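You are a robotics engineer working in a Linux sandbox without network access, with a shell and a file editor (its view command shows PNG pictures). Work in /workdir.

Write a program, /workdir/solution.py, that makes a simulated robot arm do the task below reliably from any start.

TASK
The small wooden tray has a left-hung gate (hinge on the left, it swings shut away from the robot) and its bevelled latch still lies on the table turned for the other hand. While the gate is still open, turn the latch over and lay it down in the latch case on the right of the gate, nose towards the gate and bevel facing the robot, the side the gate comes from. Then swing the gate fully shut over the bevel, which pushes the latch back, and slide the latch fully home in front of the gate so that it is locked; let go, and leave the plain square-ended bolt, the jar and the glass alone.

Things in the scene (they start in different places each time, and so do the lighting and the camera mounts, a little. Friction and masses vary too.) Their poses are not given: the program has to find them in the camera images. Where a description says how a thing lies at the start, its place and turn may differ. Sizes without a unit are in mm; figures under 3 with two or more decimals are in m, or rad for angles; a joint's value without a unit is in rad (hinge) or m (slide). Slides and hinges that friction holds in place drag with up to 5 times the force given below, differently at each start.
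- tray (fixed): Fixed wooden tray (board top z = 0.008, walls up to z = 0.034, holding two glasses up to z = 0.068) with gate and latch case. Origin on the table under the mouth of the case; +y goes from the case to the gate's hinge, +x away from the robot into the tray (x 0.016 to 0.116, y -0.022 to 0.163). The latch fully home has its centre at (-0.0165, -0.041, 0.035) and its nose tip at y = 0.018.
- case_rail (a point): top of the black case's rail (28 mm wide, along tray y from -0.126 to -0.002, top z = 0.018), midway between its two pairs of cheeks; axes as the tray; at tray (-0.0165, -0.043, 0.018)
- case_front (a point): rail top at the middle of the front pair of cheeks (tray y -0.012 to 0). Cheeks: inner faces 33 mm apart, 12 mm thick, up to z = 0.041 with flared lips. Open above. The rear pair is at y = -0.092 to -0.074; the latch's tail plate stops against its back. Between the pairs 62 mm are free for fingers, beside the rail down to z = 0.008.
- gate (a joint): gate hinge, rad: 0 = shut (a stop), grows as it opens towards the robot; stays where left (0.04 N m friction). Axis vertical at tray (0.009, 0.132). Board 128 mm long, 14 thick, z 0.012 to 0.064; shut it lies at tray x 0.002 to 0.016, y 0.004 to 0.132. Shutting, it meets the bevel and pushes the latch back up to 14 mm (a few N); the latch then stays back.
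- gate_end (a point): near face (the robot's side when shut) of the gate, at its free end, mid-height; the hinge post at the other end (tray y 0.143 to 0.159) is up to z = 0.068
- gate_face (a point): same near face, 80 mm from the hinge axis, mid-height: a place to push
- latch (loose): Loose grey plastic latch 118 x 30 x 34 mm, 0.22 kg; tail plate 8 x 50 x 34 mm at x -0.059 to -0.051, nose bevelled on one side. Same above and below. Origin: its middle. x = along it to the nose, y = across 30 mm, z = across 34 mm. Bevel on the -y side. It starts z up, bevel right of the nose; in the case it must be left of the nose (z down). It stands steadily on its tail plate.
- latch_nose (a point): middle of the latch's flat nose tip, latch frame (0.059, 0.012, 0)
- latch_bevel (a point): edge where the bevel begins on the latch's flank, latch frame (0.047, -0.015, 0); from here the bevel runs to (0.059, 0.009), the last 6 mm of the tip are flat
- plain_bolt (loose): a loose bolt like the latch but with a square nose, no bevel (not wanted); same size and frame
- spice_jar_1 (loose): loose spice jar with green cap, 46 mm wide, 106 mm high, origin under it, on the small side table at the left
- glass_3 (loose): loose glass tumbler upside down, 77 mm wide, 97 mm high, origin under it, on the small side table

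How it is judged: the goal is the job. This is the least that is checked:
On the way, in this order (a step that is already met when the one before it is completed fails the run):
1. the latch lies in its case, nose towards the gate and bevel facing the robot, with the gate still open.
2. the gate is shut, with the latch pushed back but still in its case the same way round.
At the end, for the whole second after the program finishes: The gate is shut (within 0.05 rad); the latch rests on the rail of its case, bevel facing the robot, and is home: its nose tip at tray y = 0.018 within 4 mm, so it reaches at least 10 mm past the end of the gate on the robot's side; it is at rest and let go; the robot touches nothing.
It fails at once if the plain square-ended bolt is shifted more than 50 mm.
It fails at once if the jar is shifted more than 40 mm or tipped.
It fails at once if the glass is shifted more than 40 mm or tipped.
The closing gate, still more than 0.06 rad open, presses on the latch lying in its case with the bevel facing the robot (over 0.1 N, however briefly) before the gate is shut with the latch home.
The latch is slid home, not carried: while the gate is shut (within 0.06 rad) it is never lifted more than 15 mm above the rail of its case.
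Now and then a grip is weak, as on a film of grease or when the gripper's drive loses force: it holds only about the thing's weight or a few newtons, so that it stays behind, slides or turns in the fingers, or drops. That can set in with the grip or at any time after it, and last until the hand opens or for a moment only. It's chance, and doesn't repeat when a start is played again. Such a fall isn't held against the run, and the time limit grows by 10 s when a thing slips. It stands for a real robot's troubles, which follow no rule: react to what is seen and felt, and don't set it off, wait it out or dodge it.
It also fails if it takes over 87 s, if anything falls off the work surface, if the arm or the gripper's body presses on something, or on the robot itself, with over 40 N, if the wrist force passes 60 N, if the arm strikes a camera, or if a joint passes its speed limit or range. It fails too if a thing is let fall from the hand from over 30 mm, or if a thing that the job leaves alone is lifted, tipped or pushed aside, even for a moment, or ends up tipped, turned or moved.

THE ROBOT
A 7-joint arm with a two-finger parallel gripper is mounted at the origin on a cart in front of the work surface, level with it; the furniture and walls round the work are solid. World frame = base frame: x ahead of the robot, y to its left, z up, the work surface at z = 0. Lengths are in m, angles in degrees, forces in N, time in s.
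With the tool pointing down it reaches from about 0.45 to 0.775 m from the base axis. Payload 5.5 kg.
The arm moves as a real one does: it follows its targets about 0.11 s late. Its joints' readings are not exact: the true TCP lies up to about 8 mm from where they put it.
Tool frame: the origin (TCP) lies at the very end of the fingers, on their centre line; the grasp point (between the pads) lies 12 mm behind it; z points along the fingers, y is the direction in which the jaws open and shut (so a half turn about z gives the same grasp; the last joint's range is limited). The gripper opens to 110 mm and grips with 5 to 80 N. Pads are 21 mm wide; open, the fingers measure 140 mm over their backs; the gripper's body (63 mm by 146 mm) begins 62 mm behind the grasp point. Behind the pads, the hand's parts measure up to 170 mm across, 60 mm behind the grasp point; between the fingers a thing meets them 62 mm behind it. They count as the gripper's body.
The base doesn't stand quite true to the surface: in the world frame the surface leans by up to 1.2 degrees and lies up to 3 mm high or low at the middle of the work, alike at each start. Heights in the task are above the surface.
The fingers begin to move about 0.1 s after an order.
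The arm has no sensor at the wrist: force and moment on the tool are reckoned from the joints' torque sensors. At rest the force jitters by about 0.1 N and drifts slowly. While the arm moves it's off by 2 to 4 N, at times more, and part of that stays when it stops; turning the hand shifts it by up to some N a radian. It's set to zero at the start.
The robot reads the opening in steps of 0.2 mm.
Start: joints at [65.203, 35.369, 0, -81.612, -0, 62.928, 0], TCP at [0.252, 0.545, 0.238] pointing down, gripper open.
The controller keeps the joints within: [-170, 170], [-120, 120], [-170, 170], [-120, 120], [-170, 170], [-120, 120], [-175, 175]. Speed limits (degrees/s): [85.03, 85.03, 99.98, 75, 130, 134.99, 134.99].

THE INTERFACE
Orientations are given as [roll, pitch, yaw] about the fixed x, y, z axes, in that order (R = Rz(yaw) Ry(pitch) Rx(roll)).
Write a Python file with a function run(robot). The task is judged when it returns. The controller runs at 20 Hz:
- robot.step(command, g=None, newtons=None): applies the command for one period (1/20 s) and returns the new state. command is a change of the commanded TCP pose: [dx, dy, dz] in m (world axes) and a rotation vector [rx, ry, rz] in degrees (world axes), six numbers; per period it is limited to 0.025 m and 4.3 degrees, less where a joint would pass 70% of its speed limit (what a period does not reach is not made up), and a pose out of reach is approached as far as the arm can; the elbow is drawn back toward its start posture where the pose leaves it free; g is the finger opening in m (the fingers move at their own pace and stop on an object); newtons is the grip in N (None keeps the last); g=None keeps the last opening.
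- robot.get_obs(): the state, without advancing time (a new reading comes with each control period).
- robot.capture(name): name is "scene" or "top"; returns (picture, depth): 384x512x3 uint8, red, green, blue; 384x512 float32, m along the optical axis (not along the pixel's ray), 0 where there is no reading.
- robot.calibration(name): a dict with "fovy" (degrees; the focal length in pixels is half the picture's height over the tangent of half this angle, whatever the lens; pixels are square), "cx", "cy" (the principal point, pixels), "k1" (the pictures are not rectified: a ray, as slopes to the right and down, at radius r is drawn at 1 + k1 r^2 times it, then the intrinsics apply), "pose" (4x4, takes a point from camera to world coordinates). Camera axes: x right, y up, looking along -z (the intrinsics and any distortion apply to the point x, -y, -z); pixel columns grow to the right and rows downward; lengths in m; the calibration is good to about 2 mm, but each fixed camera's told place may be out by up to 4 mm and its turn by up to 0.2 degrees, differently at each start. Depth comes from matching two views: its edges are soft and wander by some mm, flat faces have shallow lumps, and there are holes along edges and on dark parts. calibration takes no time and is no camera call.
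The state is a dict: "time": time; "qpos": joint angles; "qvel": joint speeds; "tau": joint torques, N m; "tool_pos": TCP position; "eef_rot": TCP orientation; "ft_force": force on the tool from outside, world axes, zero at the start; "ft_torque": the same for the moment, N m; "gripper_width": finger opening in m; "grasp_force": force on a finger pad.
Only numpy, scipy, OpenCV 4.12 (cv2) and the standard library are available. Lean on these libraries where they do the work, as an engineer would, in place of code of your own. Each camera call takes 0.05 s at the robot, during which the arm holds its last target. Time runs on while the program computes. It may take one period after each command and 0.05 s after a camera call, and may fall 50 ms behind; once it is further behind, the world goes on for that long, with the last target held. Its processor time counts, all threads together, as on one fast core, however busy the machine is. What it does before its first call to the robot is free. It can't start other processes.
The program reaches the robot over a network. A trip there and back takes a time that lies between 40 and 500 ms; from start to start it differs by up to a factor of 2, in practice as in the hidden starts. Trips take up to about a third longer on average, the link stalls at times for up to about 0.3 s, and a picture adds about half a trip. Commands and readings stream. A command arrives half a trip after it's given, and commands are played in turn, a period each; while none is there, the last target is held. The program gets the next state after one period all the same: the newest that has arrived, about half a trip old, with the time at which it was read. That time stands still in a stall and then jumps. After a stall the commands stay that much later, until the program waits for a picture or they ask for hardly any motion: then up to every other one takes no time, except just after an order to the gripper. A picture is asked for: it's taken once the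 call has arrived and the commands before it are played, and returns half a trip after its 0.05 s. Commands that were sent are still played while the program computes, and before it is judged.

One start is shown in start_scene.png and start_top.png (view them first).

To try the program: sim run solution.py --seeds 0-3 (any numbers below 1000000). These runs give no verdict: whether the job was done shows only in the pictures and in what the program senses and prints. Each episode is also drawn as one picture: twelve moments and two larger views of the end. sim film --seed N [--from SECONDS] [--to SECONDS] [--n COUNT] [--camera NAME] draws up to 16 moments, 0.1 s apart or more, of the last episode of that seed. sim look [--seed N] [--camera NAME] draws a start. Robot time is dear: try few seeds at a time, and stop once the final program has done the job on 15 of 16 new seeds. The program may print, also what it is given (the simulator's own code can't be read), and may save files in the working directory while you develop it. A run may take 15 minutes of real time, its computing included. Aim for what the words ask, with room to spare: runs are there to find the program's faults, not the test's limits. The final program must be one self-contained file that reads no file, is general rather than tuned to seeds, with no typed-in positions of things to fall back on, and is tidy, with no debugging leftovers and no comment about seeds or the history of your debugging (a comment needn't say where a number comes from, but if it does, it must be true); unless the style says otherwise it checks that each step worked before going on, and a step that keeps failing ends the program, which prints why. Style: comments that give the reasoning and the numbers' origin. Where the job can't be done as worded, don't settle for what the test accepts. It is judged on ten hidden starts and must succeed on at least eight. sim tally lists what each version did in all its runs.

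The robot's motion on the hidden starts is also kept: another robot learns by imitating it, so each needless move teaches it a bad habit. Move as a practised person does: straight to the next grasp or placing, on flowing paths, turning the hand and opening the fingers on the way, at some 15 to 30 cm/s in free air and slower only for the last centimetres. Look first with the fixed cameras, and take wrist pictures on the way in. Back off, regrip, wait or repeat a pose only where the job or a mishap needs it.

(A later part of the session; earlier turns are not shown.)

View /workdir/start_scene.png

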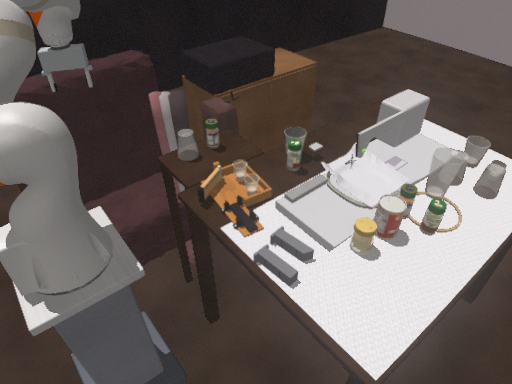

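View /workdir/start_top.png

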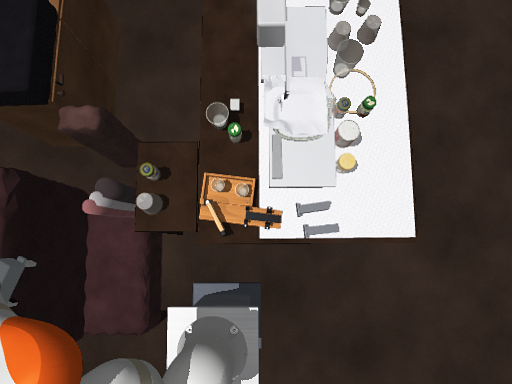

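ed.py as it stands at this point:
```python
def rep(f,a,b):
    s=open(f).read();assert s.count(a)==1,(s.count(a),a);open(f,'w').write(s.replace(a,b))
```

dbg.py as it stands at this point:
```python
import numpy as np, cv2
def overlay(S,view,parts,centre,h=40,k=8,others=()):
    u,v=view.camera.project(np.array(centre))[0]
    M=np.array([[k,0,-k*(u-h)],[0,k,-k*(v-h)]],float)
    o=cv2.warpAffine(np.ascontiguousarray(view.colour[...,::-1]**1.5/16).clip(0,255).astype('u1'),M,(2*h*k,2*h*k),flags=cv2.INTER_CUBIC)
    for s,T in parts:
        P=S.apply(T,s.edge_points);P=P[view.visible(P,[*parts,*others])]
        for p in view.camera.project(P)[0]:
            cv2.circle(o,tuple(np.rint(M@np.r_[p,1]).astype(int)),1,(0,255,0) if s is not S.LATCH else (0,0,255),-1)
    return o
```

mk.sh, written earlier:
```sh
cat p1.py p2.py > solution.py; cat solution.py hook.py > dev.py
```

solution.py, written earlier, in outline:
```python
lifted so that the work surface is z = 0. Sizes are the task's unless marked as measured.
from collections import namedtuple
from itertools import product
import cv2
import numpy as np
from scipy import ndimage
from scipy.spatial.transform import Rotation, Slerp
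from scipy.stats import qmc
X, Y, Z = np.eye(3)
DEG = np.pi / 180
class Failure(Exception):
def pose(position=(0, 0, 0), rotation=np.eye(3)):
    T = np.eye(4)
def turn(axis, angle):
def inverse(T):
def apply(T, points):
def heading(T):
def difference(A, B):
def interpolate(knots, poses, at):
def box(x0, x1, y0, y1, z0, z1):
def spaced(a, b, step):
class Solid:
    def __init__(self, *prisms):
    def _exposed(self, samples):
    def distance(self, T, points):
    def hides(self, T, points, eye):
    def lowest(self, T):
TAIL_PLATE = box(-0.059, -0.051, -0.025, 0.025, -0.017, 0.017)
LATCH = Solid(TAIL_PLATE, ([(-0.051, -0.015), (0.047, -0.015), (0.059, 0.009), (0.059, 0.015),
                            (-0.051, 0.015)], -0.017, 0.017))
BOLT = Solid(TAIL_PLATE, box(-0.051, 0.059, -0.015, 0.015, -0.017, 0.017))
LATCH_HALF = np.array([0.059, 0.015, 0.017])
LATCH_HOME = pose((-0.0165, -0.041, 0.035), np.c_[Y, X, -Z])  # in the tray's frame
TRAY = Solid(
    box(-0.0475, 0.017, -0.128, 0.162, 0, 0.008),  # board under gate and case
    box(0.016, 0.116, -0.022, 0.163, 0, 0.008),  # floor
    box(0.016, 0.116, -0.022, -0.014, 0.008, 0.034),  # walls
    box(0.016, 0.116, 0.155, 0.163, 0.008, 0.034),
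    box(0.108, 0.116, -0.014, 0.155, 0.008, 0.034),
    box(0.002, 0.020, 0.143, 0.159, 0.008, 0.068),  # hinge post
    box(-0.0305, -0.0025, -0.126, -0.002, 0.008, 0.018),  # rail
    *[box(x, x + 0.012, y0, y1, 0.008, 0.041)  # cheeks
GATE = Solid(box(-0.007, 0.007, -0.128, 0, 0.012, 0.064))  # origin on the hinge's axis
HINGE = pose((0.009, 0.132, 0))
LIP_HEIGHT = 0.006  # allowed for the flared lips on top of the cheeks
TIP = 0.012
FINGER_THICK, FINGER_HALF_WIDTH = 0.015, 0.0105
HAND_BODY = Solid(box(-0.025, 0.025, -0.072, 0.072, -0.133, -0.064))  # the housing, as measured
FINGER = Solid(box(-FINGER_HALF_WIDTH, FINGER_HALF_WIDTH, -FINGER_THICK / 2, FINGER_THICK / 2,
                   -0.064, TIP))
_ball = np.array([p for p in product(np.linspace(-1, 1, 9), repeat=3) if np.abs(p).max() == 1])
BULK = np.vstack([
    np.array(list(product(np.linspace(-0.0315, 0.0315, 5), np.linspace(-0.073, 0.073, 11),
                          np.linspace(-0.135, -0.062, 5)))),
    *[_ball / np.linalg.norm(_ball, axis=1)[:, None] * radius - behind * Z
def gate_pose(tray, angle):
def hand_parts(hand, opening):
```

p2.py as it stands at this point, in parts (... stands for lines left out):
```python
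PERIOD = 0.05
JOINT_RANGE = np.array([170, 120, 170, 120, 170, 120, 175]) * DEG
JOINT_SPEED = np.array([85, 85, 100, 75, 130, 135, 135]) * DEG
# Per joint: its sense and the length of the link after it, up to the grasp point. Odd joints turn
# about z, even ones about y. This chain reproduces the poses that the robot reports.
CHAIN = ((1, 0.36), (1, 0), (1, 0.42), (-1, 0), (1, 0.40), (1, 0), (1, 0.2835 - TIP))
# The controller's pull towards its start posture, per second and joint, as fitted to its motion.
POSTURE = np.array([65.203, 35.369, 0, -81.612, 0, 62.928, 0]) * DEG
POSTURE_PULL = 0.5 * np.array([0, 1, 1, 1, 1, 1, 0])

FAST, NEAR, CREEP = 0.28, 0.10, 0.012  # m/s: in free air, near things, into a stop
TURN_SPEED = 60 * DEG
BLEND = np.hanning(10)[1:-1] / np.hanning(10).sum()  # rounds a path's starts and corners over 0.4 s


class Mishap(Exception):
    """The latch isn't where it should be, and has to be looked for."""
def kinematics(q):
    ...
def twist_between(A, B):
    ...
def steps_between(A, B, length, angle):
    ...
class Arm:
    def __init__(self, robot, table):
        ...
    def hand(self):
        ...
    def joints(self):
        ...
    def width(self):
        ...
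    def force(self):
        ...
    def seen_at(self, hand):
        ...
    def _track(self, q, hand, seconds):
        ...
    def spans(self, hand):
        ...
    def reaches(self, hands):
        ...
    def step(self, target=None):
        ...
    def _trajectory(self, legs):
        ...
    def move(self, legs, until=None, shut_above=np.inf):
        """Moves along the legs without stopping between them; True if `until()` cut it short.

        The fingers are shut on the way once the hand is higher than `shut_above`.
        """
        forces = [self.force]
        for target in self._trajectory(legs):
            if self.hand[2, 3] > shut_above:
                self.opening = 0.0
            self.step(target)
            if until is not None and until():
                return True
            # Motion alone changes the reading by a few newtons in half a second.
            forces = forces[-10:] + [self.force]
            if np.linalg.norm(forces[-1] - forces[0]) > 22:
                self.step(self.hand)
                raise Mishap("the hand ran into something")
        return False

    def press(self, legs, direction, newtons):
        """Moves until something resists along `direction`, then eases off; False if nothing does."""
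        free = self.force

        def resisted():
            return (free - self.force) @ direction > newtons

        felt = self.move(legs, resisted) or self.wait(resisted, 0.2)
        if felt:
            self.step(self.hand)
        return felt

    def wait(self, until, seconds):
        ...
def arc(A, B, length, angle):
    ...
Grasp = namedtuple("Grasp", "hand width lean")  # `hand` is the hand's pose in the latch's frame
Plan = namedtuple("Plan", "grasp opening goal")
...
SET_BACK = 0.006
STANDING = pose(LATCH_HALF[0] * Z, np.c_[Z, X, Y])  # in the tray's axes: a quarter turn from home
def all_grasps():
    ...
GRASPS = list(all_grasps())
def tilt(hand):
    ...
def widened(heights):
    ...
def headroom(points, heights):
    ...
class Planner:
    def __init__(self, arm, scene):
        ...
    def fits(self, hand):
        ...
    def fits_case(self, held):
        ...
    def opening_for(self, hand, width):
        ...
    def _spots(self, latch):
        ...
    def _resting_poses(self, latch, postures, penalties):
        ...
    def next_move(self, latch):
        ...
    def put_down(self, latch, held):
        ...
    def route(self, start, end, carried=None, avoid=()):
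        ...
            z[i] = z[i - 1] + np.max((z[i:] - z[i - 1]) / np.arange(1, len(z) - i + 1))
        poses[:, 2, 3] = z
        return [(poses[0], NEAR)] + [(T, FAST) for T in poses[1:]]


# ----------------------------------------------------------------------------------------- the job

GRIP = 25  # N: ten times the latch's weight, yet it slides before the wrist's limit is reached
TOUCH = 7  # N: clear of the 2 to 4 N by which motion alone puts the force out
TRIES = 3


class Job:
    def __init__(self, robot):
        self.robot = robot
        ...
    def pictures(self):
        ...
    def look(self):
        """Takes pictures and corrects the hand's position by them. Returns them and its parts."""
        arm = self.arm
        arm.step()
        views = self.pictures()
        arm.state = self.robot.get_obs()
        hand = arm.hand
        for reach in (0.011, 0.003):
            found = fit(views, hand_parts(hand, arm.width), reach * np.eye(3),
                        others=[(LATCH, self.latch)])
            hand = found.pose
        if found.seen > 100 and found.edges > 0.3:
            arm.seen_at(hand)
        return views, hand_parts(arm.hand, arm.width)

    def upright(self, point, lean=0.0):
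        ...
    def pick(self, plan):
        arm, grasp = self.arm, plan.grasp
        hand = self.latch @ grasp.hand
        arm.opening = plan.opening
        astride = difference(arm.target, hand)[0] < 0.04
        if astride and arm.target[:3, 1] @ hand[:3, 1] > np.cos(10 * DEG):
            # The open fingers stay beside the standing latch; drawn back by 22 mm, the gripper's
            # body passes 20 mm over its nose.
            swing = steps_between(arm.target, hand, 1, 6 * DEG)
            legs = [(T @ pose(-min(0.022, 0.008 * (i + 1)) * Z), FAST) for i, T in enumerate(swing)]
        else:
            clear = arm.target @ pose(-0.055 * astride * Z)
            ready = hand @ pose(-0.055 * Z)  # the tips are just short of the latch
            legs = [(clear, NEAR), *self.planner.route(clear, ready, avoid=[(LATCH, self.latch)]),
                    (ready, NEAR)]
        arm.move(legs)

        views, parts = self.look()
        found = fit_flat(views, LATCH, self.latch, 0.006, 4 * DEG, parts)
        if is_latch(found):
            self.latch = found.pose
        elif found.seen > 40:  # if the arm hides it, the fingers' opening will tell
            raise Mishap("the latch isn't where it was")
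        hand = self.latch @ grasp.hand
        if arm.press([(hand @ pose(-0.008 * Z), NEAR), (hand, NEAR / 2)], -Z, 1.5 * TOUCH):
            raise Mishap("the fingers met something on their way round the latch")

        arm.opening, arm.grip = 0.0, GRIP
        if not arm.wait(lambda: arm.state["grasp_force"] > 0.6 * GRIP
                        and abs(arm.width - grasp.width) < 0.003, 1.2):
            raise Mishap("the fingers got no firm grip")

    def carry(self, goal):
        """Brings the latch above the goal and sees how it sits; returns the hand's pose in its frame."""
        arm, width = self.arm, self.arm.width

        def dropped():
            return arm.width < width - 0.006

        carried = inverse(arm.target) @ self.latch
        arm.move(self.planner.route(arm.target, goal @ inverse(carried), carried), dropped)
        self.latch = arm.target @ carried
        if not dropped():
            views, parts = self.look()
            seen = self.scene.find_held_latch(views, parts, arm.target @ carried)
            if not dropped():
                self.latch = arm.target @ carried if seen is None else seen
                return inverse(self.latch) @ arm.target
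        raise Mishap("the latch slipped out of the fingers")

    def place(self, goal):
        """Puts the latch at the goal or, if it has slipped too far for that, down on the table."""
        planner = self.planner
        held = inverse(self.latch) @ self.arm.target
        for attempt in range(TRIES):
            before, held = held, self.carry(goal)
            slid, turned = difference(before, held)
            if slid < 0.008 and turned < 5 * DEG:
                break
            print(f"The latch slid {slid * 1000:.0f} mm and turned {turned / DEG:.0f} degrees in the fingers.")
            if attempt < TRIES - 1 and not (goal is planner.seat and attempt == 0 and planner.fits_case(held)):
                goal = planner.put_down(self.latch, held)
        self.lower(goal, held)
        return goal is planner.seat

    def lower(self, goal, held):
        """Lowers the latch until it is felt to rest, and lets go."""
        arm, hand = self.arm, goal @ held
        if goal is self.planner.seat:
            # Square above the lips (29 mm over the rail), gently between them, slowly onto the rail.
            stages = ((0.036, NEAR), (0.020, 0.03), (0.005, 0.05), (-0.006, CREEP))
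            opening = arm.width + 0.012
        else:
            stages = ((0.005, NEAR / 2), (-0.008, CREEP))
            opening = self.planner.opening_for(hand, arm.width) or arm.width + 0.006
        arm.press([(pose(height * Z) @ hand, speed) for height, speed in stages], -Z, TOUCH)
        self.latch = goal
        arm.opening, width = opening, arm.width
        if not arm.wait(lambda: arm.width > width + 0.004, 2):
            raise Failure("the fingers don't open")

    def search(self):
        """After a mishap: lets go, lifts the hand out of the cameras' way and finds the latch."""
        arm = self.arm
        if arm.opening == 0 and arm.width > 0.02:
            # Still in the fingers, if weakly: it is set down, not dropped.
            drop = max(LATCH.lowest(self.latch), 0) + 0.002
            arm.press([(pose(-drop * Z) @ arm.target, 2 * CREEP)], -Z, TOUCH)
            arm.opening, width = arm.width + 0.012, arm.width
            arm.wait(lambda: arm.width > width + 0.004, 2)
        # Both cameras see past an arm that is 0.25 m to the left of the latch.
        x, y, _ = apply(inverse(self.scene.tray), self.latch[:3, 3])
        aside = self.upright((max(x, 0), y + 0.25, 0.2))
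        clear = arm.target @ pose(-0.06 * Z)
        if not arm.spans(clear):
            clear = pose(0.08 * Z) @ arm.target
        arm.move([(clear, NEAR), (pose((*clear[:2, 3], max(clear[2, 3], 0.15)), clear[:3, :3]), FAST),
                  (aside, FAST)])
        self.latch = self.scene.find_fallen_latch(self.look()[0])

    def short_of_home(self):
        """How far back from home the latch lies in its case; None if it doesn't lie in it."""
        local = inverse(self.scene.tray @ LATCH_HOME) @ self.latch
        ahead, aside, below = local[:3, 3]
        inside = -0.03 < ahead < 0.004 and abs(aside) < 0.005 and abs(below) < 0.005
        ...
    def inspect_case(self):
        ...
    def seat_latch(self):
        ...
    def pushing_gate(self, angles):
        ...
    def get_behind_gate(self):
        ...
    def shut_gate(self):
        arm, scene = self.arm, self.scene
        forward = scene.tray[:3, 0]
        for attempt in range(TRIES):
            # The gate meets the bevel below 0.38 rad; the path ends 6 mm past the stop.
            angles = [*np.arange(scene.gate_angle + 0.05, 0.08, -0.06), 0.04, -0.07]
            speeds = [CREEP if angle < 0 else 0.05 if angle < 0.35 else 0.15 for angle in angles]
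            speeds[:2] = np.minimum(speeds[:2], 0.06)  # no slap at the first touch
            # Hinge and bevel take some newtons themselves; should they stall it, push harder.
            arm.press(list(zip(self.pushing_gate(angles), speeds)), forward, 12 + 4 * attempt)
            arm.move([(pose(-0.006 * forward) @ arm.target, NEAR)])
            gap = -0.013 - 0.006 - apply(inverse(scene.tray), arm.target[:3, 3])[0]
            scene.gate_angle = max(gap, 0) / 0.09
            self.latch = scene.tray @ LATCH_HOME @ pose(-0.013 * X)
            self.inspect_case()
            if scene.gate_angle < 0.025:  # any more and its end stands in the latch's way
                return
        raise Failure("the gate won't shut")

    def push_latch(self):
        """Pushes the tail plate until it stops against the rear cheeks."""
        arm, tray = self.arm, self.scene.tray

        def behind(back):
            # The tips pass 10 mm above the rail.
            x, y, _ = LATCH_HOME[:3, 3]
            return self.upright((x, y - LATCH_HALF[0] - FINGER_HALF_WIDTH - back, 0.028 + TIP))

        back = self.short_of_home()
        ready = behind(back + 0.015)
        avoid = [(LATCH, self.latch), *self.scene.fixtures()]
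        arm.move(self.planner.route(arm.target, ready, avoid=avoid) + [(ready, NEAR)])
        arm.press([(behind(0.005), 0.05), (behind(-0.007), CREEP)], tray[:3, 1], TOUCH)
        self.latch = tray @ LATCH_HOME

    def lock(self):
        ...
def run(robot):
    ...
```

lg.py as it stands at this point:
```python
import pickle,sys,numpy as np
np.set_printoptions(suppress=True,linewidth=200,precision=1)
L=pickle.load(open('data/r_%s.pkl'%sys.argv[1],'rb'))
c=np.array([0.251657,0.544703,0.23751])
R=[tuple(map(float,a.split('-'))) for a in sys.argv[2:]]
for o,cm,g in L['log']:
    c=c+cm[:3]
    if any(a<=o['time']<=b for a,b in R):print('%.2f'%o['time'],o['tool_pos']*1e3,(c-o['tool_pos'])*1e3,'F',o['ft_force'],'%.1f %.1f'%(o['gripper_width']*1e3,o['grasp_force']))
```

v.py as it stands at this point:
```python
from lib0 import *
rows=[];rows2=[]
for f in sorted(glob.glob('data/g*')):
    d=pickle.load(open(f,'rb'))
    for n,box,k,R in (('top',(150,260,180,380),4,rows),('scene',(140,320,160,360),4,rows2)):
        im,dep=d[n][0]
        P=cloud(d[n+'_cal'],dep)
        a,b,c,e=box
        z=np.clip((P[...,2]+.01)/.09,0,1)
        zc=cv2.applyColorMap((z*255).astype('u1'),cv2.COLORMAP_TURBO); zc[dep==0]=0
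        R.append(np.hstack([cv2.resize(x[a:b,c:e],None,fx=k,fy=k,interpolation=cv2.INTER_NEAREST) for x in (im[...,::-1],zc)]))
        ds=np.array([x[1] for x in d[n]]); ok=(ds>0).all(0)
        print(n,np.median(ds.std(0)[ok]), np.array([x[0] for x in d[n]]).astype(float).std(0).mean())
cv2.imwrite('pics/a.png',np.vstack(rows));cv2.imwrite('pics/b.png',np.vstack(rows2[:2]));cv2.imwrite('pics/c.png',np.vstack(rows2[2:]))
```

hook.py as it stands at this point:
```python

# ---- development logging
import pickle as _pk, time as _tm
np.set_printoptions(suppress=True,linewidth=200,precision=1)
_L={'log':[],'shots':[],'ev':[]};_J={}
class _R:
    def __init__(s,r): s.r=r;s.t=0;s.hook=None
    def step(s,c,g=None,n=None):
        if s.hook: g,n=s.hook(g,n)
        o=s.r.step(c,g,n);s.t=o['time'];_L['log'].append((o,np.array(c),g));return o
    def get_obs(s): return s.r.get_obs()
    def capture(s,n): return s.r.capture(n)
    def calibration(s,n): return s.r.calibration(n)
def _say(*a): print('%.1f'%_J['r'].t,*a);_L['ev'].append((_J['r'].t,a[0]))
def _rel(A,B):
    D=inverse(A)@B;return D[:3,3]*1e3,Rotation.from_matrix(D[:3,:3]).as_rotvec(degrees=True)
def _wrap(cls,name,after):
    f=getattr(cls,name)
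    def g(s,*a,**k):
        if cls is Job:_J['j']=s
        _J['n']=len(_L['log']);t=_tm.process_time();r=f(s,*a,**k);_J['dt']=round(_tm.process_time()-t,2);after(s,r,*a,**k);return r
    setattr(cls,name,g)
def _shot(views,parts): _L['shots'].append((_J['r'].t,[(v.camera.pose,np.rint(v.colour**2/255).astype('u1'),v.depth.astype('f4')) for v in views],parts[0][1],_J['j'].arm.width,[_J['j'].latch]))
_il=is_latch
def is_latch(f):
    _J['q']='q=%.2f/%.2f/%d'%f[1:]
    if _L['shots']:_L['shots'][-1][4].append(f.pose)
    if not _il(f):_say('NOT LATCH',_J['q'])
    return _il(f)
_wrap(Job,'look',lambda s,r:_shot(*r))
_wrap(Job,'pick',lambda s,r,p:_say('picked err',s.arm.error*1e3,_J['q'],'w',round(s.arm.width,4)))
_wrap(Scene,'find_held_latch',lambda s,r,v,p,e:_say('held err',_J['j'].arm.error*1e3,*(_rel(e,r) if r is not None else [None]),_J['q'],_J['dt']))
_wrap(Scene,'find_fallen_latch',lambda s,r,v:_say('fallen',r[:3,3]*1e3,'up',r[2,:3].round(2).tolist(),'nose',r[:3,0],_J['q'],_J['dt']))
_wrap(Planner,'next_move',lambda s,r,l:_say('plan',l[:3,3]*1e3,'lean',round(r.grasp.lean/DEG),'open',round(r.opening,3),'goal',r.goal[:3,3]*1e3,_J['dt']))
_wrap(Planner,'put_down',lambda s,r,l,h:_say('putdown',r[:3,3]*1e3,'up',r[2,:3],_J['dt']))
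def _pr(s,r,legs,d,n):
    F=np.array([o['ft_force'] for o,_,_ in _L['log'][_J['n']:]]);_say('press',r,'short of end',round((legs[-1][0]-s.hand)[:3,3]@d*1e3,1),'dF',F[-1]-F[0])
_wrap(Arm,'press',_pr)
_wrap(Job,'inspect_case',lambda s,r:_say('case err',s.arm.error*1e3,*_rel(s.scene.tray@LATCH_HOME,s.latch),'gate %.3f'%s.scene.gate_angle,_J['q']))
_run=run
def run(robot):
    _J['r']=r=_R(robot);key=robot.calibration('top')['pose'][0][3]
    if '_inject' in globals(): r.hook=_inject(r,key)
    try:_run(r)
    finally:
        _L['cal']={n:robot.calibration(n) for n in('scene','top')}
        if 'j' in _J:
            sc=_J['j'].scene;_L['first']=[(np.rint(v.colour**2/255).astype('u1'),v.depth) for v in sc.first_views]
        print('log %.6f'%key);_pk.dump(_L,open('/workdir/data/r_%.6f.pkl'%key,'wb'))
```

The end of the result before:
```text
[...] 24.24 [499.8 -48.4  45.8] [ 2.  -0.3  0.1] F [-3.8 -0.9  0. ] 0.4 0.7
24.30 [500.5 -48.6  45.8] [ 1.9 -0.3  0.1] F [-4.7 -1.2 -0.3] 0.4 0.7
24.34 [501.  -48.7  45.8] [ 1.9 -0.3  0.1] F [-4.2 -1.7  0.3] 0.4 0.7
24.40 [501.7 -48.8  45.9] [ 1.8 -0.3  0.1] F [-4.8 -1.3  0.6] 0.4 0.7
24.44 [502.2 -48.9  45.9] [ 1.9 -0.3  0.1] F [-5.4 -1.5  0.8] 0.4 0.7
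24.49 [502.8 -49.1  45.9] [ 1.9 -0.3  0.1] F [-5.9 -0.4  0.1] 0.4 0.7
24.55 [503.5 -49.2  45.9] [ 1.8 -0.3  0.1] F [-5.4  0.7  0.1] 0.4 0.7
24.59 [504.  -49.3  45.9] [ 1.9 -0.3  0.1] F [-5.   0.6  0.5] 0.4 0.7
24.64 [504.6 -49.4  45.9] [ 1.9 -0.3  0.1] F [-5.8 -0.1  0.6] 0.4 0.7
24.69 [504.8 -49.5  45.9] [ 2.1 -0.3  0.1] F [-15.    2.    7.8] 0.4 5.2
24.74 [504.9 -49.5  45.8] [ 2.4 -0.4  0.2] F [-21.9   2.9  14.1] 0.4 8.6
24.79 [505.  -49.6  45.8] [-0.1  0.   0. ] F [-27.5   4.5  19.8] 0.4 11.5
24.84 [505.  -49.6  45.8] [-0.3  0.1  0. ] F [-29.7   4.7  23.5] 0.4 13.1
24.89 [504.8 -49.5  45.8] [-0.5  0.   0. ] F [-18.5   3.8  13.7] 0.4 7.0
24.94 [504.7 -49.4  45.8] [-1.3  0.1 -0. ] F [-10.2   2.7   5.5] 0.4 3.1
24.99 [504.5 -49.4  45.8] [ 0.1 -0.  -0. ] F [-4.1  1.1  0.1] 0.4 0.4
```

```bash
cd /workdir; python3 - <<'E'
from ed import rep
f='p2.py'
rep(f,"0.28, 0.10, 0.012  # m/s: in free air, near things, into a stop","0.28, 0.10, 0.006  # m/s: in free air, near things, into a stop")
rep(f,"FAST, NEAR, CREEP =","# A touch is acted on 0.2 s late and the arm is stiff (10 to 60 N/mm, measured), hence the creep.\nFAST, NEAR, CREEP =")
rep(f,"if np.linalg.norm(forces[-1] - forces[0]) > 22:","if np.linalg.norm(forces[-1]) - np.linalg.norm(forces[0]) > 22:")
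s=open(f).read()
a=s.index("    def press(");b=s.index("    def wait(")
s=s[:a]+'''    def press(self, legs, direction, newtons, meanwhile=None):
        """Moves until something resists along `direction`, then eases off; False if nothing does.

        `meanwhile` is called each period with the force that has built up.
        """
        free = self.force

        def resisted():
            if meanwhile is not None:
                meanwhile(self.force - free)
            return (free - self.force) @ direction > newtons

        felt = self.move(legs, resisted) or self.wait(resisted, 0.2)
        if felt:
            self.step(pose(-0.0006 * direction) @ self.hand)
        return felt

    def give_way(self, shift):
        """Shifts the rest of the motion: being pushed aside shows that the hand was out by so much."""
        self.error = self.error - shift
        self.target = pose(-shift) @ self.target

'''+s[b:]
a=s.index("    def place(");b=s.index("    def search(")
s=s[:a]+'''    def place(self, goal):
        """Puts the latch at the goal or, if it slips too far for that, on the table; True if seated."""
        arm, planner = self.arm, self.planner
        held = inverse(self.latch) @ arm.target
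        slips = 0
        for attempt in range(1, TRIES + 1):
            before, held = held, self.carry(goal)
            slid, turned = difference(before, held)
            if (slid > 0.008 or turned > 5 * DEG) and attempt < TRIES:
                print(f"The latch slid {slid * 1000:.0f} mm and turned {turned / DEG:.0f} degrees.")
                slips += 1
                if not (goal is planner.seat and slips == 1 and planner.fits_case(held)):
                    goal = planner.put_down(self.latch, held)
            elif self.lower(goal, held):
                break
        self.latch = goal
        if goal is planner.seat:
            self.let_go(arm.width + 0.012)
        else:
            self.let_go(planner.opening_for(arm.target, arm.width) or arm.width + 0.006)
        return goal is planner.seat

    def lower(self, goal, held):
        """Lowers the latch until it is felt to rest; False if it is caught on the way."""
        arm, hand = self.arm, goal @ held
        jaws = hand[:3, 1]
        stages = [(0.003, NEAR / 2), (-0.007, CREEP)]
        if goal is self.planner.seat:
            # Square above the lips (29 mm over the rail), then gently between them.
            stages = [(0.036, NEAR), (0.020, 0.03)] + stages

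        def comply(force):
            # From the lips down, a light grip lets the latch slide in the fingers rather than jam.
            if arm.target[2, 3] - hand[2, 3] < 0.029:
                arm.grip = LIGHT_GRIP
            # 0.02 mm/N a period takes out a quarter of a side load: stable with four periods' delay.
            side = force @ jaws
            arm.give_way(2e-5 * (side - np.clip(side, -2.5, 2.5)) * jaws)

        arm.press([(pose(height * Z) @ hand, speed) for height, speed in stages], -Z, TOUCH, comply)
        self.latch = arm.target @ inverse(held)
        return arm.target[2, 3] - hand[2, 3] < 0.006

    def let_go(self, opening):
        arm, width = self.arm, self.arm.width
        arm.opening, arm.grip = opening, GRIP
        if not arm.wait(lambda: arm.width > width + 0.004, 2):
            raise Failure("the fingers don't open")

'''+s[b:]
open(f,'w').write(s)
rep(f,"""            arm.press([(pose(-drop * Z) @ arm.target, 2 * CREEP)], -Z, TOUCH)
            arm.opening, width = arm.width + 0.012, arm.width
            arm.wait(lambda: arm.width > width + 0.004, 2)
""","""            arm.grip = LIGHT_GRIP
            arm.press([(pose(-drop * Z) @ arm.target, 3 * CREEP)], -Z, TOUCH)
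            self.let_go(arm.width + 0.012)
""")
rep(f,"""        carried = inverse(arm.target) @ self.latch
""","""        carried, arm.grip = inverse(arm.target) @ self.latch, GRIP
""")
rep(f,"GRIP = 25  # N: ten times the latch's weight, yet it slides before the wrist's limit is reached\nTOUCH = 7 ","GRIP, LIGHT_GRIP = 30, 10  # N; the latch weighs 2.2 N\nTOUCH = 6 ")
rep(f,"""        if arm.press([(hand @ pose(-0.008 * Z), NEAR), (hand, NEAR / 2)], -Z, 1.5 * TOUCH):
""","""        free = arm.force
        if arm.move([(hand @ pose(-0.008 * Z), NEAR), (hand, NEAR / 2)],
                    lambda: np.linalg.norm(arm.force - free) > 2 * TOUCH):
            arm.step(arm.hand)
""")
rep(f,"0.08, -0.06), 0.04, -0.07]","0.06, -0.06), 0.02, -0.09]")
rep(f,"ends 6 mm past","ends 8 mm past")
rep(f,"speeds[:2] = np.minimum(speeds[:2], 0.06)","speeds[:3] = np.minimum(speeds[:3], 0.06)")
rep(f,"forward, 12 + 4 * attempt","forward, 10 + 5 * attempt")
rep(f,"(behind(0.005), 0.05)","(behind(0.004), 0.05)")
E
sh mk.sh; sim run dev.py --seeds 0-3
```

```text
seed 0: stopped at 10.41 s: the program stopped with an error, or used up its computing time (10.41 s, 0.78 s of it while the program computed)
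  peaks (forces smoothed over 0.04 s; joint_speed as a share of its limit): {'wrist_N': 14.28, 'joint_speed': 0.61}
  printed:
    Traceback (most recent call last):
      File "/workdir/dev.py", line 1249, in run
        try:_run(r)
            ~~~~^^^
      File "/workdir/dev.py", line 1200, in run
        job.seat_latch()
        ~~~~~~~~~~~~~~^^
      File "/workdir/dev.py", line 1118, in seat_latch
        seated = self.place(plan.goal)
      File "/workdir/dev.py", line 1026, in place
        elif self.lower(goal, held):
             ~~~~~~~~~~^^^^^^^^^^^^
      File "/workdir/dev.py", line 1052, in lower
        arm.press([(pose(height * Z) @ hand, speed) for height, speed in stages], -Z, TOUCH, comply)
        ~~~~~~~~~^^^^^^^^^^^^^^^^^^^^^^^^^^^^^^^^^^^^^^^^^^^^^^^^^^^^^^^^^^^^^^^^^^^^^^^^^^^^^^^^^^^
      File "/workdir/dev.py", line 1226, in g
        _J['n']=len(_L['log']);t=_tm.process_time();r=f(s,*a,**k);_J['dt']=round(_tm.process_time()-t,2);after(s,r,*a,**k);return r
                                                                                                         ~~~~~^^^^^^^^^^^^
    TypeError: _pr() takes 5 positional arguments but 6 were given
    0.0 plan [ 445.1 -372.9   17. ] lean 40 open 0.05 goal [ 448. -368.   59.] 0.02
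    6.8 picked err [ 0.   5.7 -5. ] q=0.77/0.69/167 w 0.0299
    9.1 held err [-2.7  2.2  0.6] [ 0.7 -0.  -1.6] [-0.   0.1  0. ] q=0.54/0.75/238 0.04
    log 0.354699
seed 1: stopped at 11.94 s: the program stopped with an error, or used up its computing time (11.94 s, 0.78 s of it while the program computed)
  peaks (forces smoothed over 0.04 s; joint_speed as a share of its limit): {'wrist_N': 3.5, 'joint_speed': 0.61}
  printed:
    Traceback (most recent call last):
      File "/workdir/dev.py", line 1249, in run
        try:_run(r)
            ~~~~^^^
      File "/workdir/dev.py", line 1200, in run
        job.seat_latch()
        ~~~~~~~~~~~~~~^^
      File "/workdir/dev.py", line 1118, in seat_latch
        seated = self.place(plan.goal)
      File "/workdir/dev.py", line 1026, in place
        elif self.lower(goal, held):
             ~~~~~~~~~~^^^^^^^^^^^^
      File "/workdir/dev.py", line 1052, in lower
        arm.press([(pose(height * Z) @ hand, speed) for height, speed in stages], -Z, TOUCH, comply)
        ~~~~~~~~~^^^^^^^^^^^^^^^^^^^^^^^^^^^^^^^^^^^^^^^^^^^^^^^^^^^^^^^^^^^^^^^^^^^^^^^^^^^^^^^^^^^
      File "/workdir/dev.py", line 1226, in g
        _J['n']=len(_L['log']);t=_tm.process_time();r=f(s,*a,**k);_J['dt']=round(_tm.process_time()-t,2);after(s,r,*a,**k);return r
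                                                                                                         ~~~~~^^^^^^^^^^^^
    TypeError: _pr() takes 5 positional arguments but 6 were given
    0.0 plan [ 467.5 -282.2   17. ] lean 40 open 0.06 goal [ 464. -272.   59.] 0.01
    6.6 picked err [-4.7  9.1  0.1] q=0.59/0.73/250 w 0.0301
    9.0 held err [-7.2  7.1  1.9] [ 4.8  0.  -1.1] [ 0.  -2.2 -0. ] q=0.63/0.73/240 0.04
    log 0.356996
seed 2: stopped at 10.67 s: the program stopped with an error, or used up its computing time (10.67 s, 0.78 s of it while the program computed)
  peaks (forces smoothed over 0.04 s; joint_speed as a share of its limit): {'wrist_N': 14.1, 'joint_speed': 0.61}
  printed:
    Traceback (most recent call last):
      File "/workdir/dev.py", line 1249, in run
        try:_run(r)
            ~~~~^^^
      File "/workdir/dev.py", line 1200, in run
        job.seat_latch()
        ~~~~~~~~~~~~~~^^
      File "/workdir/dev.py", line 1118, in seat_latch
        seated = self.place(plan.goal)
      File "/workdir/dev.py", line 1026, in place
        elif self.lower(goal, held):
             ~~~~~~~~~~^^^^^^^^^^^^
      File "/workdir/dev.py", line 1052, in lower
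        arm.press([(pose(height * Z) @ hand, speed) for height, speed in stages], -Z, TOUCH, comply)
        ~~~~~~~~~^^^^^^^^^^^^^^^^^^^^^^^^^^^^^^^^^^^^^^^^^^^^^^^^^^^^^^^^^^^^^^^^^^^^^^^^^^^^^^^^^^^
      File "/workdir/dev.py", line 1226, in g
        _J['n']=len(_L['log']);t=_tm.process_time();r=f(s,*a,**k);_J['dt']=round(_tm.process_time()-t,2);after(s,r,*a,**k);return r
                                                                                                         ~~~~~^^^^^^^^^^^^
    TypeError: _pr() takes 5 positional arguments but 6 were given
    0.0 plan [ 491.1 -318.2   17. ] lean 40 open 0.06 goal [ 496. -320.   59.] 0.02
    6.7 picked err [ 2.2  1.9 -5.2] q=0.69/0.74/272 w 0.0299
    9.0 held err [ 1.1  4.5 -3.4] [3.1 0.  0.2] [-0. -0. -0.] q=0.55/0.81/242 0.04
    log 0.341085
seed 3: stopped at 10.57 s: the program stopped with an error, or used up its computing time (10.57 s, 0.77 s of it while the program computed)
  peaks (forces smoothed over 0.04 s; joint_speed as a share of its limit): {'wrist_N': 15.02, 'joint_speed': 0.61}
  printed:
    Traceback (most recent call last):
      File "/workdir/dev.py", line 1249, in run
        try:_run(r)
            ~~~~^^^
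      File "/workdir/dev.py", line 1200, in run
        job.seat_latch()
        ~~~~~~~~~~~~~~^^
      File "/workdir/dev.py", line 1118, in seat_latch
        seated = self.place(plan.goal)
      File "/workdir/dev.py", line 1026, in place
        elif self.lower(goal, held):
             ~~~~~~~~~~^^^^^^^^^^^^
      File "/workdir/dev.py", line 1052, in lower
        arm.press([(pose(height * Z) @ hand, speed) for height, speed in stages], -Z, TOUCH, comply)
        ~~~~~~~~~^^^^^^^^^^^^^^^^^^^^^^^^^^^^^^^^^^^^^^^^^^^^^^^^^^^^^^^^^^^^^^^^^^^^^^^^^^^^^^^^^^^
      File "/workdir/dev.py", line 1226, in g
        _J['n']=len(_L['log']);t=_tm.process_time();r=f(s,*a,**k);_J['dt']=round(_tm.process_time()-t,2);after(s,r,*a,**k);return r
                                                                                                         ~~~~~^^^^^^^^^^^^
    TypeError: _pr() takes 5 positional arguments but 6 were given
    0.0 plan [ 436.6 -337.1   17. ] lean 40 open 0.056 goal [ 432. -336.   59.] 0.02
    6.8 picked err [-1.   1.1 -4.6] q=0.67/0.68/255 w 0.0301
    9.3 held err [-4.4  0.8 -2.5] [-1.1  0.  -1.4] [-0.  -0.7 -0. ] q=0.61/0.82/237 0.04
    log 0.356642
seed 0 drawn, picture: /workdir/pics/film_22_0.png
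seed 1 drawn, picture: /workdir/pics/film_22_1.png
seed 2 drawn, picture: /workdir/pics/film_22_2.png
seed 3 drawn, picture: /workdir/pics/film_22_3.png
4 run
```

```bash
cd /workdir; sed -i 's/def _pr(s,r,legs,d,n):/def _pr(s,r,legs,d,n,m=None):/' hook.py; cat > sh.py <<'E'
import solution as S,pickle,sys
from dbg import *
def load(k):
    L=pickle.load(open('data/r_%s.pkl'%k,'rb'))
    cams=[S.Camera(L['cal'][n]) for n in('scene','top')]
    sc=S.Scene([S.View(c,*f) for c,f in zip(cams,L['first'])])
    return L,sc,[[S.View(c,*x[1:]) for c,x in zip(cams,s[1])] for s in L['shots']]
if __name__=='__main__':
    L,sc,V=load(sys.argv[1]);R=[]
    for i in map(int,sys.argv[2:]):
        t,_,h,w,ls=L['shots'][i];print(i,t)
        parts=S.hand_parts(h,w)+[(S.LATCH,ls[-1])]
        R.append(np.vstack([overlay(S,v,parts,ls[-1][:3,3]+[0,0,.02],40,7) for v in V[i]]))
    cv2.imwrite('pics/a.png',np.hstack(R))
E
python3 sh.py 0.356996 0 1; python3 lg.py 0.356996 6.4-6.9 9.2-12 | awk 'NR%2'; wc -l solution.py
```

View /workdir/pics/a.png

```text
0 5.0417
1 8.9583
6.41 [ 472.6 -280.3   19.5] [ 0.   0.  -0.1] F [ 0.3 -0.  -2.8] 60.0 0.0
6.51 [ 472.7 -280.2   19.4] [-0.  0. -0.] F [ 0.8 -0.1 -2.8] 37.0 0.0
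6.61 [ 472.7 -280.2   19.4] [ 0.  -0.   0.1] F [ 1.   0.4 -2.8] 30.1 29.8
6.71 [ 472.6 -280.2   19.4] [-0.  -0.   2.1] F [ 1.1  0.7 -4. ] 30.1 29.7
6.81 [ 472.6 -280.2   20.3] [-0.1 -0.   6.9] F [ 2.4  0.8 -4.8] 29.9 25.3
9.37 [ 467.7 -284.1   68.8] [ 0. -0.  0.] F [ 2.4  6.2 -1.5] 29.9 30.0
9.47 [ 467.7 -284.1   68.7] [ 0.2  0.2 -1. ] F [ 2.6  6.  -1.6] 29.9 10.0
9.57 [ 467.8 -284.    68.3] [ 0.6  0.7 -3.5] F [ 2.4  6.2 -1. ] 29.9 10.0
9.67 [ 468.1 -283.6   66.4] [ 1.   1.2 -6.2] F [2.7 6.4 0.5] 29.9 10.0
9.77 [ 468.7 -282.9   62.8] [ 1.1  1.5 -7.3] F [0.1 6.2 2.5] 29.9 10.0
9.87 [ 469.3 -282.    58.3] [ 1.   1.2 -6.1] F [0.6 6.2 0.9] 29.9 10.0
9.97 [ 469.9 -281.2   54.2] [ 0.6  0.7 -3.6] F [1.1 5.8 0.2] 29.9 10.0
10.07 [ 470.2 -280.8   51.7] [ 0.3  0.3 -1.8] F [1.5 6.1 1.8] 29.9 10.0
10.17 [ 470.3 -280.6   50.5] [ 0.2  0.1 -1.1] F [1.8 6.2 2.6] 29.9 10.0
10.26 [ 470.4 -280.6   49.8] [ 0.1  0.1 -1.1] F [1.6 6.  1.7] 29.9 10.0
10.37 [ 470.4 -280.6   49.2] [ 0.1  0.1 -1. ] F [1.7 6.1 2. ] 29.9 10.0
10.47 [ 470.4 -280.6   48.6] [ 0.1  0.  -1. ] F [1.8 6.8 2.3] 29.9 10.0
10.57 [ 470.4 -280.6   47.9] [ 0.1  0.  -1. ] F [1.3 7.2 2. ] 29.9 10.0
10.67 [ 470.4 -280.6   47.3] [ 0.1  0.  -1. ] F [1.5 6.8 1.7] 29.9 10.0
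10.77 [ 470.4 -280.6   46.8] [ 0.1  0.  -1. ] F [1.4 6.3 1.8] 29.9 10.0
10.87 [ 470.4 -280.6   46.2] [ 0.1  0.  -1. ] F [2.1 6.9 2.3] 29.9 10.0
10.97 [ 470.4 -280.6   45.6] [ 0.1  0.1 -1. ] F [1.6 7.  1.7] 29.9 10.0
11.07 [ 470.4 -280.6   44.9] [ 0.1  0.1 -1. ] F [1.9 7.1 1.5] 29.9 10.0
11.17 [ 470.4 -280.6   44.4] [ 0.1  0.1 -1. ] F [1.7 6.5 1.8] 29.9 10.0
11.27 [ 470.5 -280.6   43.8] [ 0.1  0.1 -1. ] F [1.  6.  1.3] 29.9 10.0
11.37 [ 470.5 -280.6   43.2] [ 0.1  0.  -1. ] F [1.7 6.2 1.7] 29.9 10.0
11.47 [ 470.5 -280.6   42.6] [ 0.1  0.1 -0.9] F [1.6 6.  2.1] 29.9 10.0
11.57 [ 470.5 -280.6   42. ] [ 0.1  0.  -0.6] F [1.7 6.3 1.7] 29.9 10.0
11.67 [ 470.5 -280.6   41.6] [ 0.1  0.1 -0.3] F [1.3 5.9 1.5] 29.9 10.0
11.77 [ 470.5 -280.6   41.4] [ 0.1  0.1 -0.1] F [1.3 6.3 1. ] 29.9 10.0
11.87 [ 470.5 -280.6   41.3] [ 0.1  0.1 -0. ] F [1.1 5.8 1.1] 29.9 10.0
1205 solution.py
```

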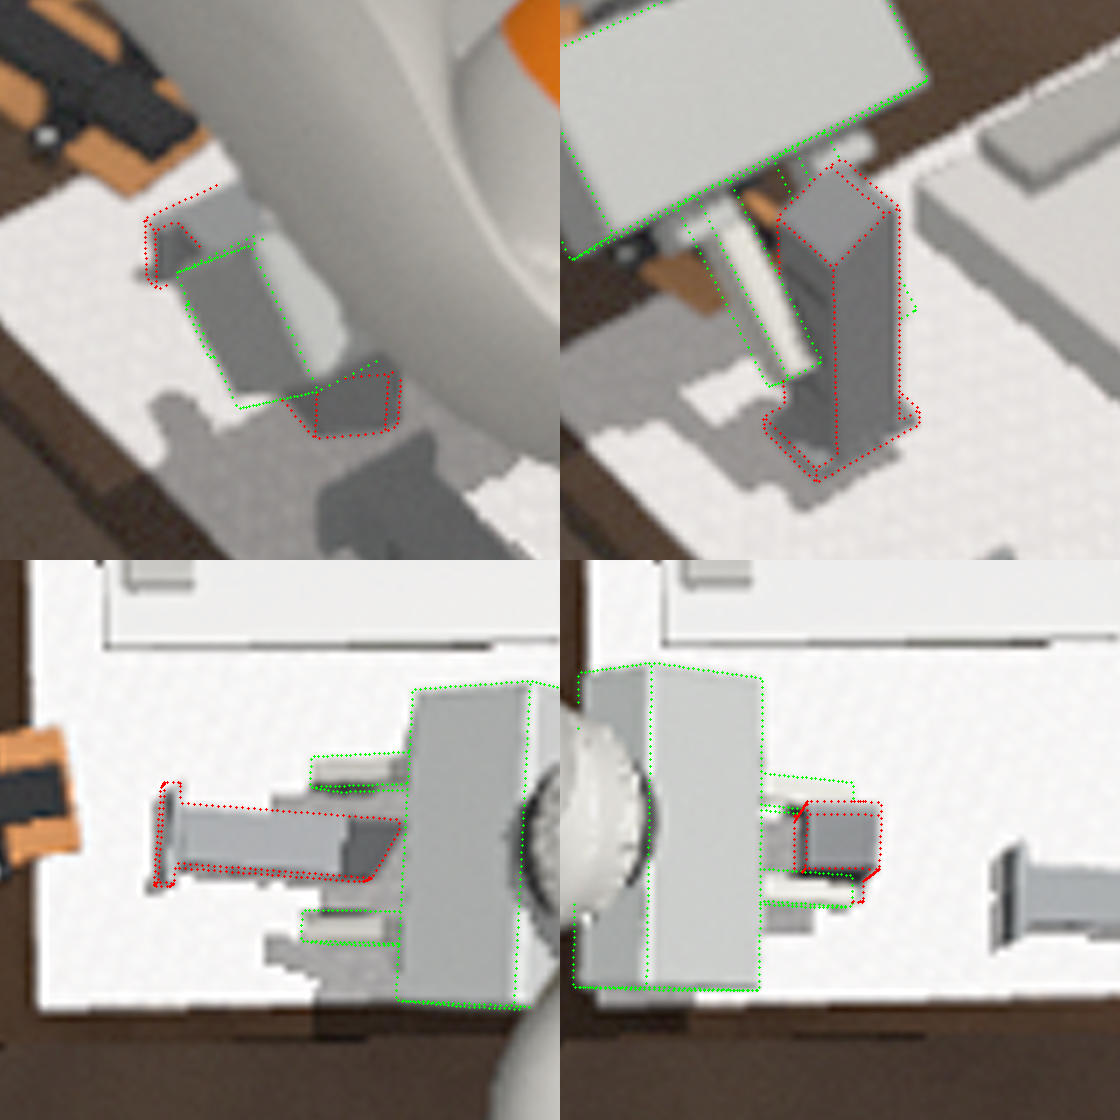

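```bash
cd /workdir; python3 - <<'E'
from ed import rep
f='p2.py'
rep(f,"GRIP, LIGHT_GRIP = 30, 10  # N; the latch weighs 2.2 N","# The latch weighs 2.2 N. Held like this it slides in the fingers well below the wrist's limit.\nGRIP, LIGHT_GRIP = 20, 10")
rep(f,"""            # From the lips down, a light grip lets the latch slide in the fingers rather than jam.
            if arm.target[2, 3] - hand[2, 3] < 0.029:
""","""            if arm.width < width - 0.006:
                raise Mishap("the latch slipped out of the fingers")
            if arm.target[2, 3] - hand[2, 3] < 0.006:  # a light grip softens the touch
""")
rep(f,"        jaws = hand[:3, 1]\n","        jaws, width = hand[:3, 1], arm.width\n")
rep(f,"for reach in (0.011, 0.003):","for reach in (0.014, 0.003):")
E
sh mk.sh; sim run dev.py --seeds 0-1
```

```text
seed 0: ran (34.68 s, 1.04 s of it while the program computed)
  peaks (forces smoothed over 0.04 s; joint_speed as a share of its limit): {'wrist_N': 39.29, 'joint_speed': 0.61}
  printed:
    0.0 plan [ 444.9 -373.3   17. ] lean 40 open 0.05 goal [ 448. -368.   59.] 0.02
    6.7 picked err [ 0.5  5.8 -2.9] q=0.76/0.77/167 w 0.0301
    9.1 held err [-2.3  2.6 -0.1] [-3.5  0.   1.1] [-0.   0.5 -0. ] q=0.52/0.81/223 0.05
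    10.5 press True short of end 7.2 dF [-0.   0.9 14.3]
    10.7 plan [ 448. -368.   59.] lean 30 open 0.06 goal [ 483.6 -145.2   35. ] 0.01
    14.6 picked err [ 1.   2.8 -3.6] q=0.74/0.43/125 w 0.0299
    17.4 held err [-1.   2.5  0.3] [-1.1  0.  -0.6] [-0.   0.3  0. ] q=0.66/0.79/204 0.04
    18.9 press True short of end 18.6 dF [10.  -1.1  2.7]
    19.6 held err [-1.7  3.   0.3] [-0.6 -0.  -0.5] [-0.   0.3 -0. ] q=0.65/0.75/207 0.05
    22.0 press True short of end 5.6 dF [-2.6  4.8 19.2]
    24.1 case err [0.4 2.1 1.3] [-5.1  0.5  2.5] [ 0.  0. -0.] gate 1.000 q=0.67/0.76/299
    27.4 press True short of end 3.9 dF [-16.2   2.1  12.3]
    27.9 case err [ 1.   3.2 -0. ] [-12.    1.2   2. ] [0.  1.6 0. ] gate 0.003 q=0.51/0.76/208
    31.9 press True short of end 7.3 dF [ -0.5 -11.1  -2. ]
    32.8 case err [ 1.7  3.2 -1.4] [1.4 0.7 1.3] [-0.   1.1 -0. ] gate 0.007 q=0.69/0.83/229
    The gate is shut and the latch is home.
    log 0.354699
seed 1: ran (31.84 s, 1.09 s of it while the program computed)
  peaks (forces smoothed over 0.04 s; joint_speed as a share of its limit): {'wrist_N': 20.91, 'joint_speed': 0.61}
  printed:
    0.0 plan [ 467.5 -282.2   17. ] lean 40 open 0.06 goal [ 464. -272.   59.] 0.02
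    6.6 picked err [-3.7  9.8 -1.2] q=0.59/0.64/253 w 0.0301
    9.0 held err [-5.9  5.9  2.8] [-0.3  0.   0.9] [0.  0.2 0. ] q=0.62/0.75/235 0.05
    10.7 press True short of end 6.1 dF [-1.6  3.2 17.6]
    10.9 plan [ 464. -272.   59.] lean 30 open 0.06 goal [486.1 -98.7  35. ] 0.02
    14.7 picked err [-3.9  7.7 -1.4] q=0.66/0.50/144 w 0.0299
    17.4 held err [-7.4  5.3  2.9] [-0.8  0.   0.7] [-0.   0.4 -0. ] q=0.68/0.70/219 0.05
    20.2 press True short of end 3.6 dF [-4.1  4.3 20.2]
    22.2 case err [-4.9  4.9  2.1] [-6.8  1.   2.5] [-0.  -0.2  0. ] gate 0.838 q=0.72/0.78/249
    25.3 press True short of end 3.7 dF [-14.   -4.5   6.7]
    25.8 case err [-6.5  6.   1.5] [-11.1   1.4   2.3] [-0.   1.4 -0. ] gate 0.013 q=0.71/0.81/225
    29.2 press True short of end 8.5 dF [  4.1 -11.1  -2.9]
    30.1 case err [-5.   7.9 -1. ] [2.8 1.  2.4] [-0.   0.3 -0. ] gate 0.006 q=0.51/0.76/172
    The gate is shut and the latch is home.
    log 0.356996
seed 0 drawn, picture: /workdir/pics/film_24_0.png
seed 1 drawn, picture: /workdir/pics/film_24_1.png
2 run
```

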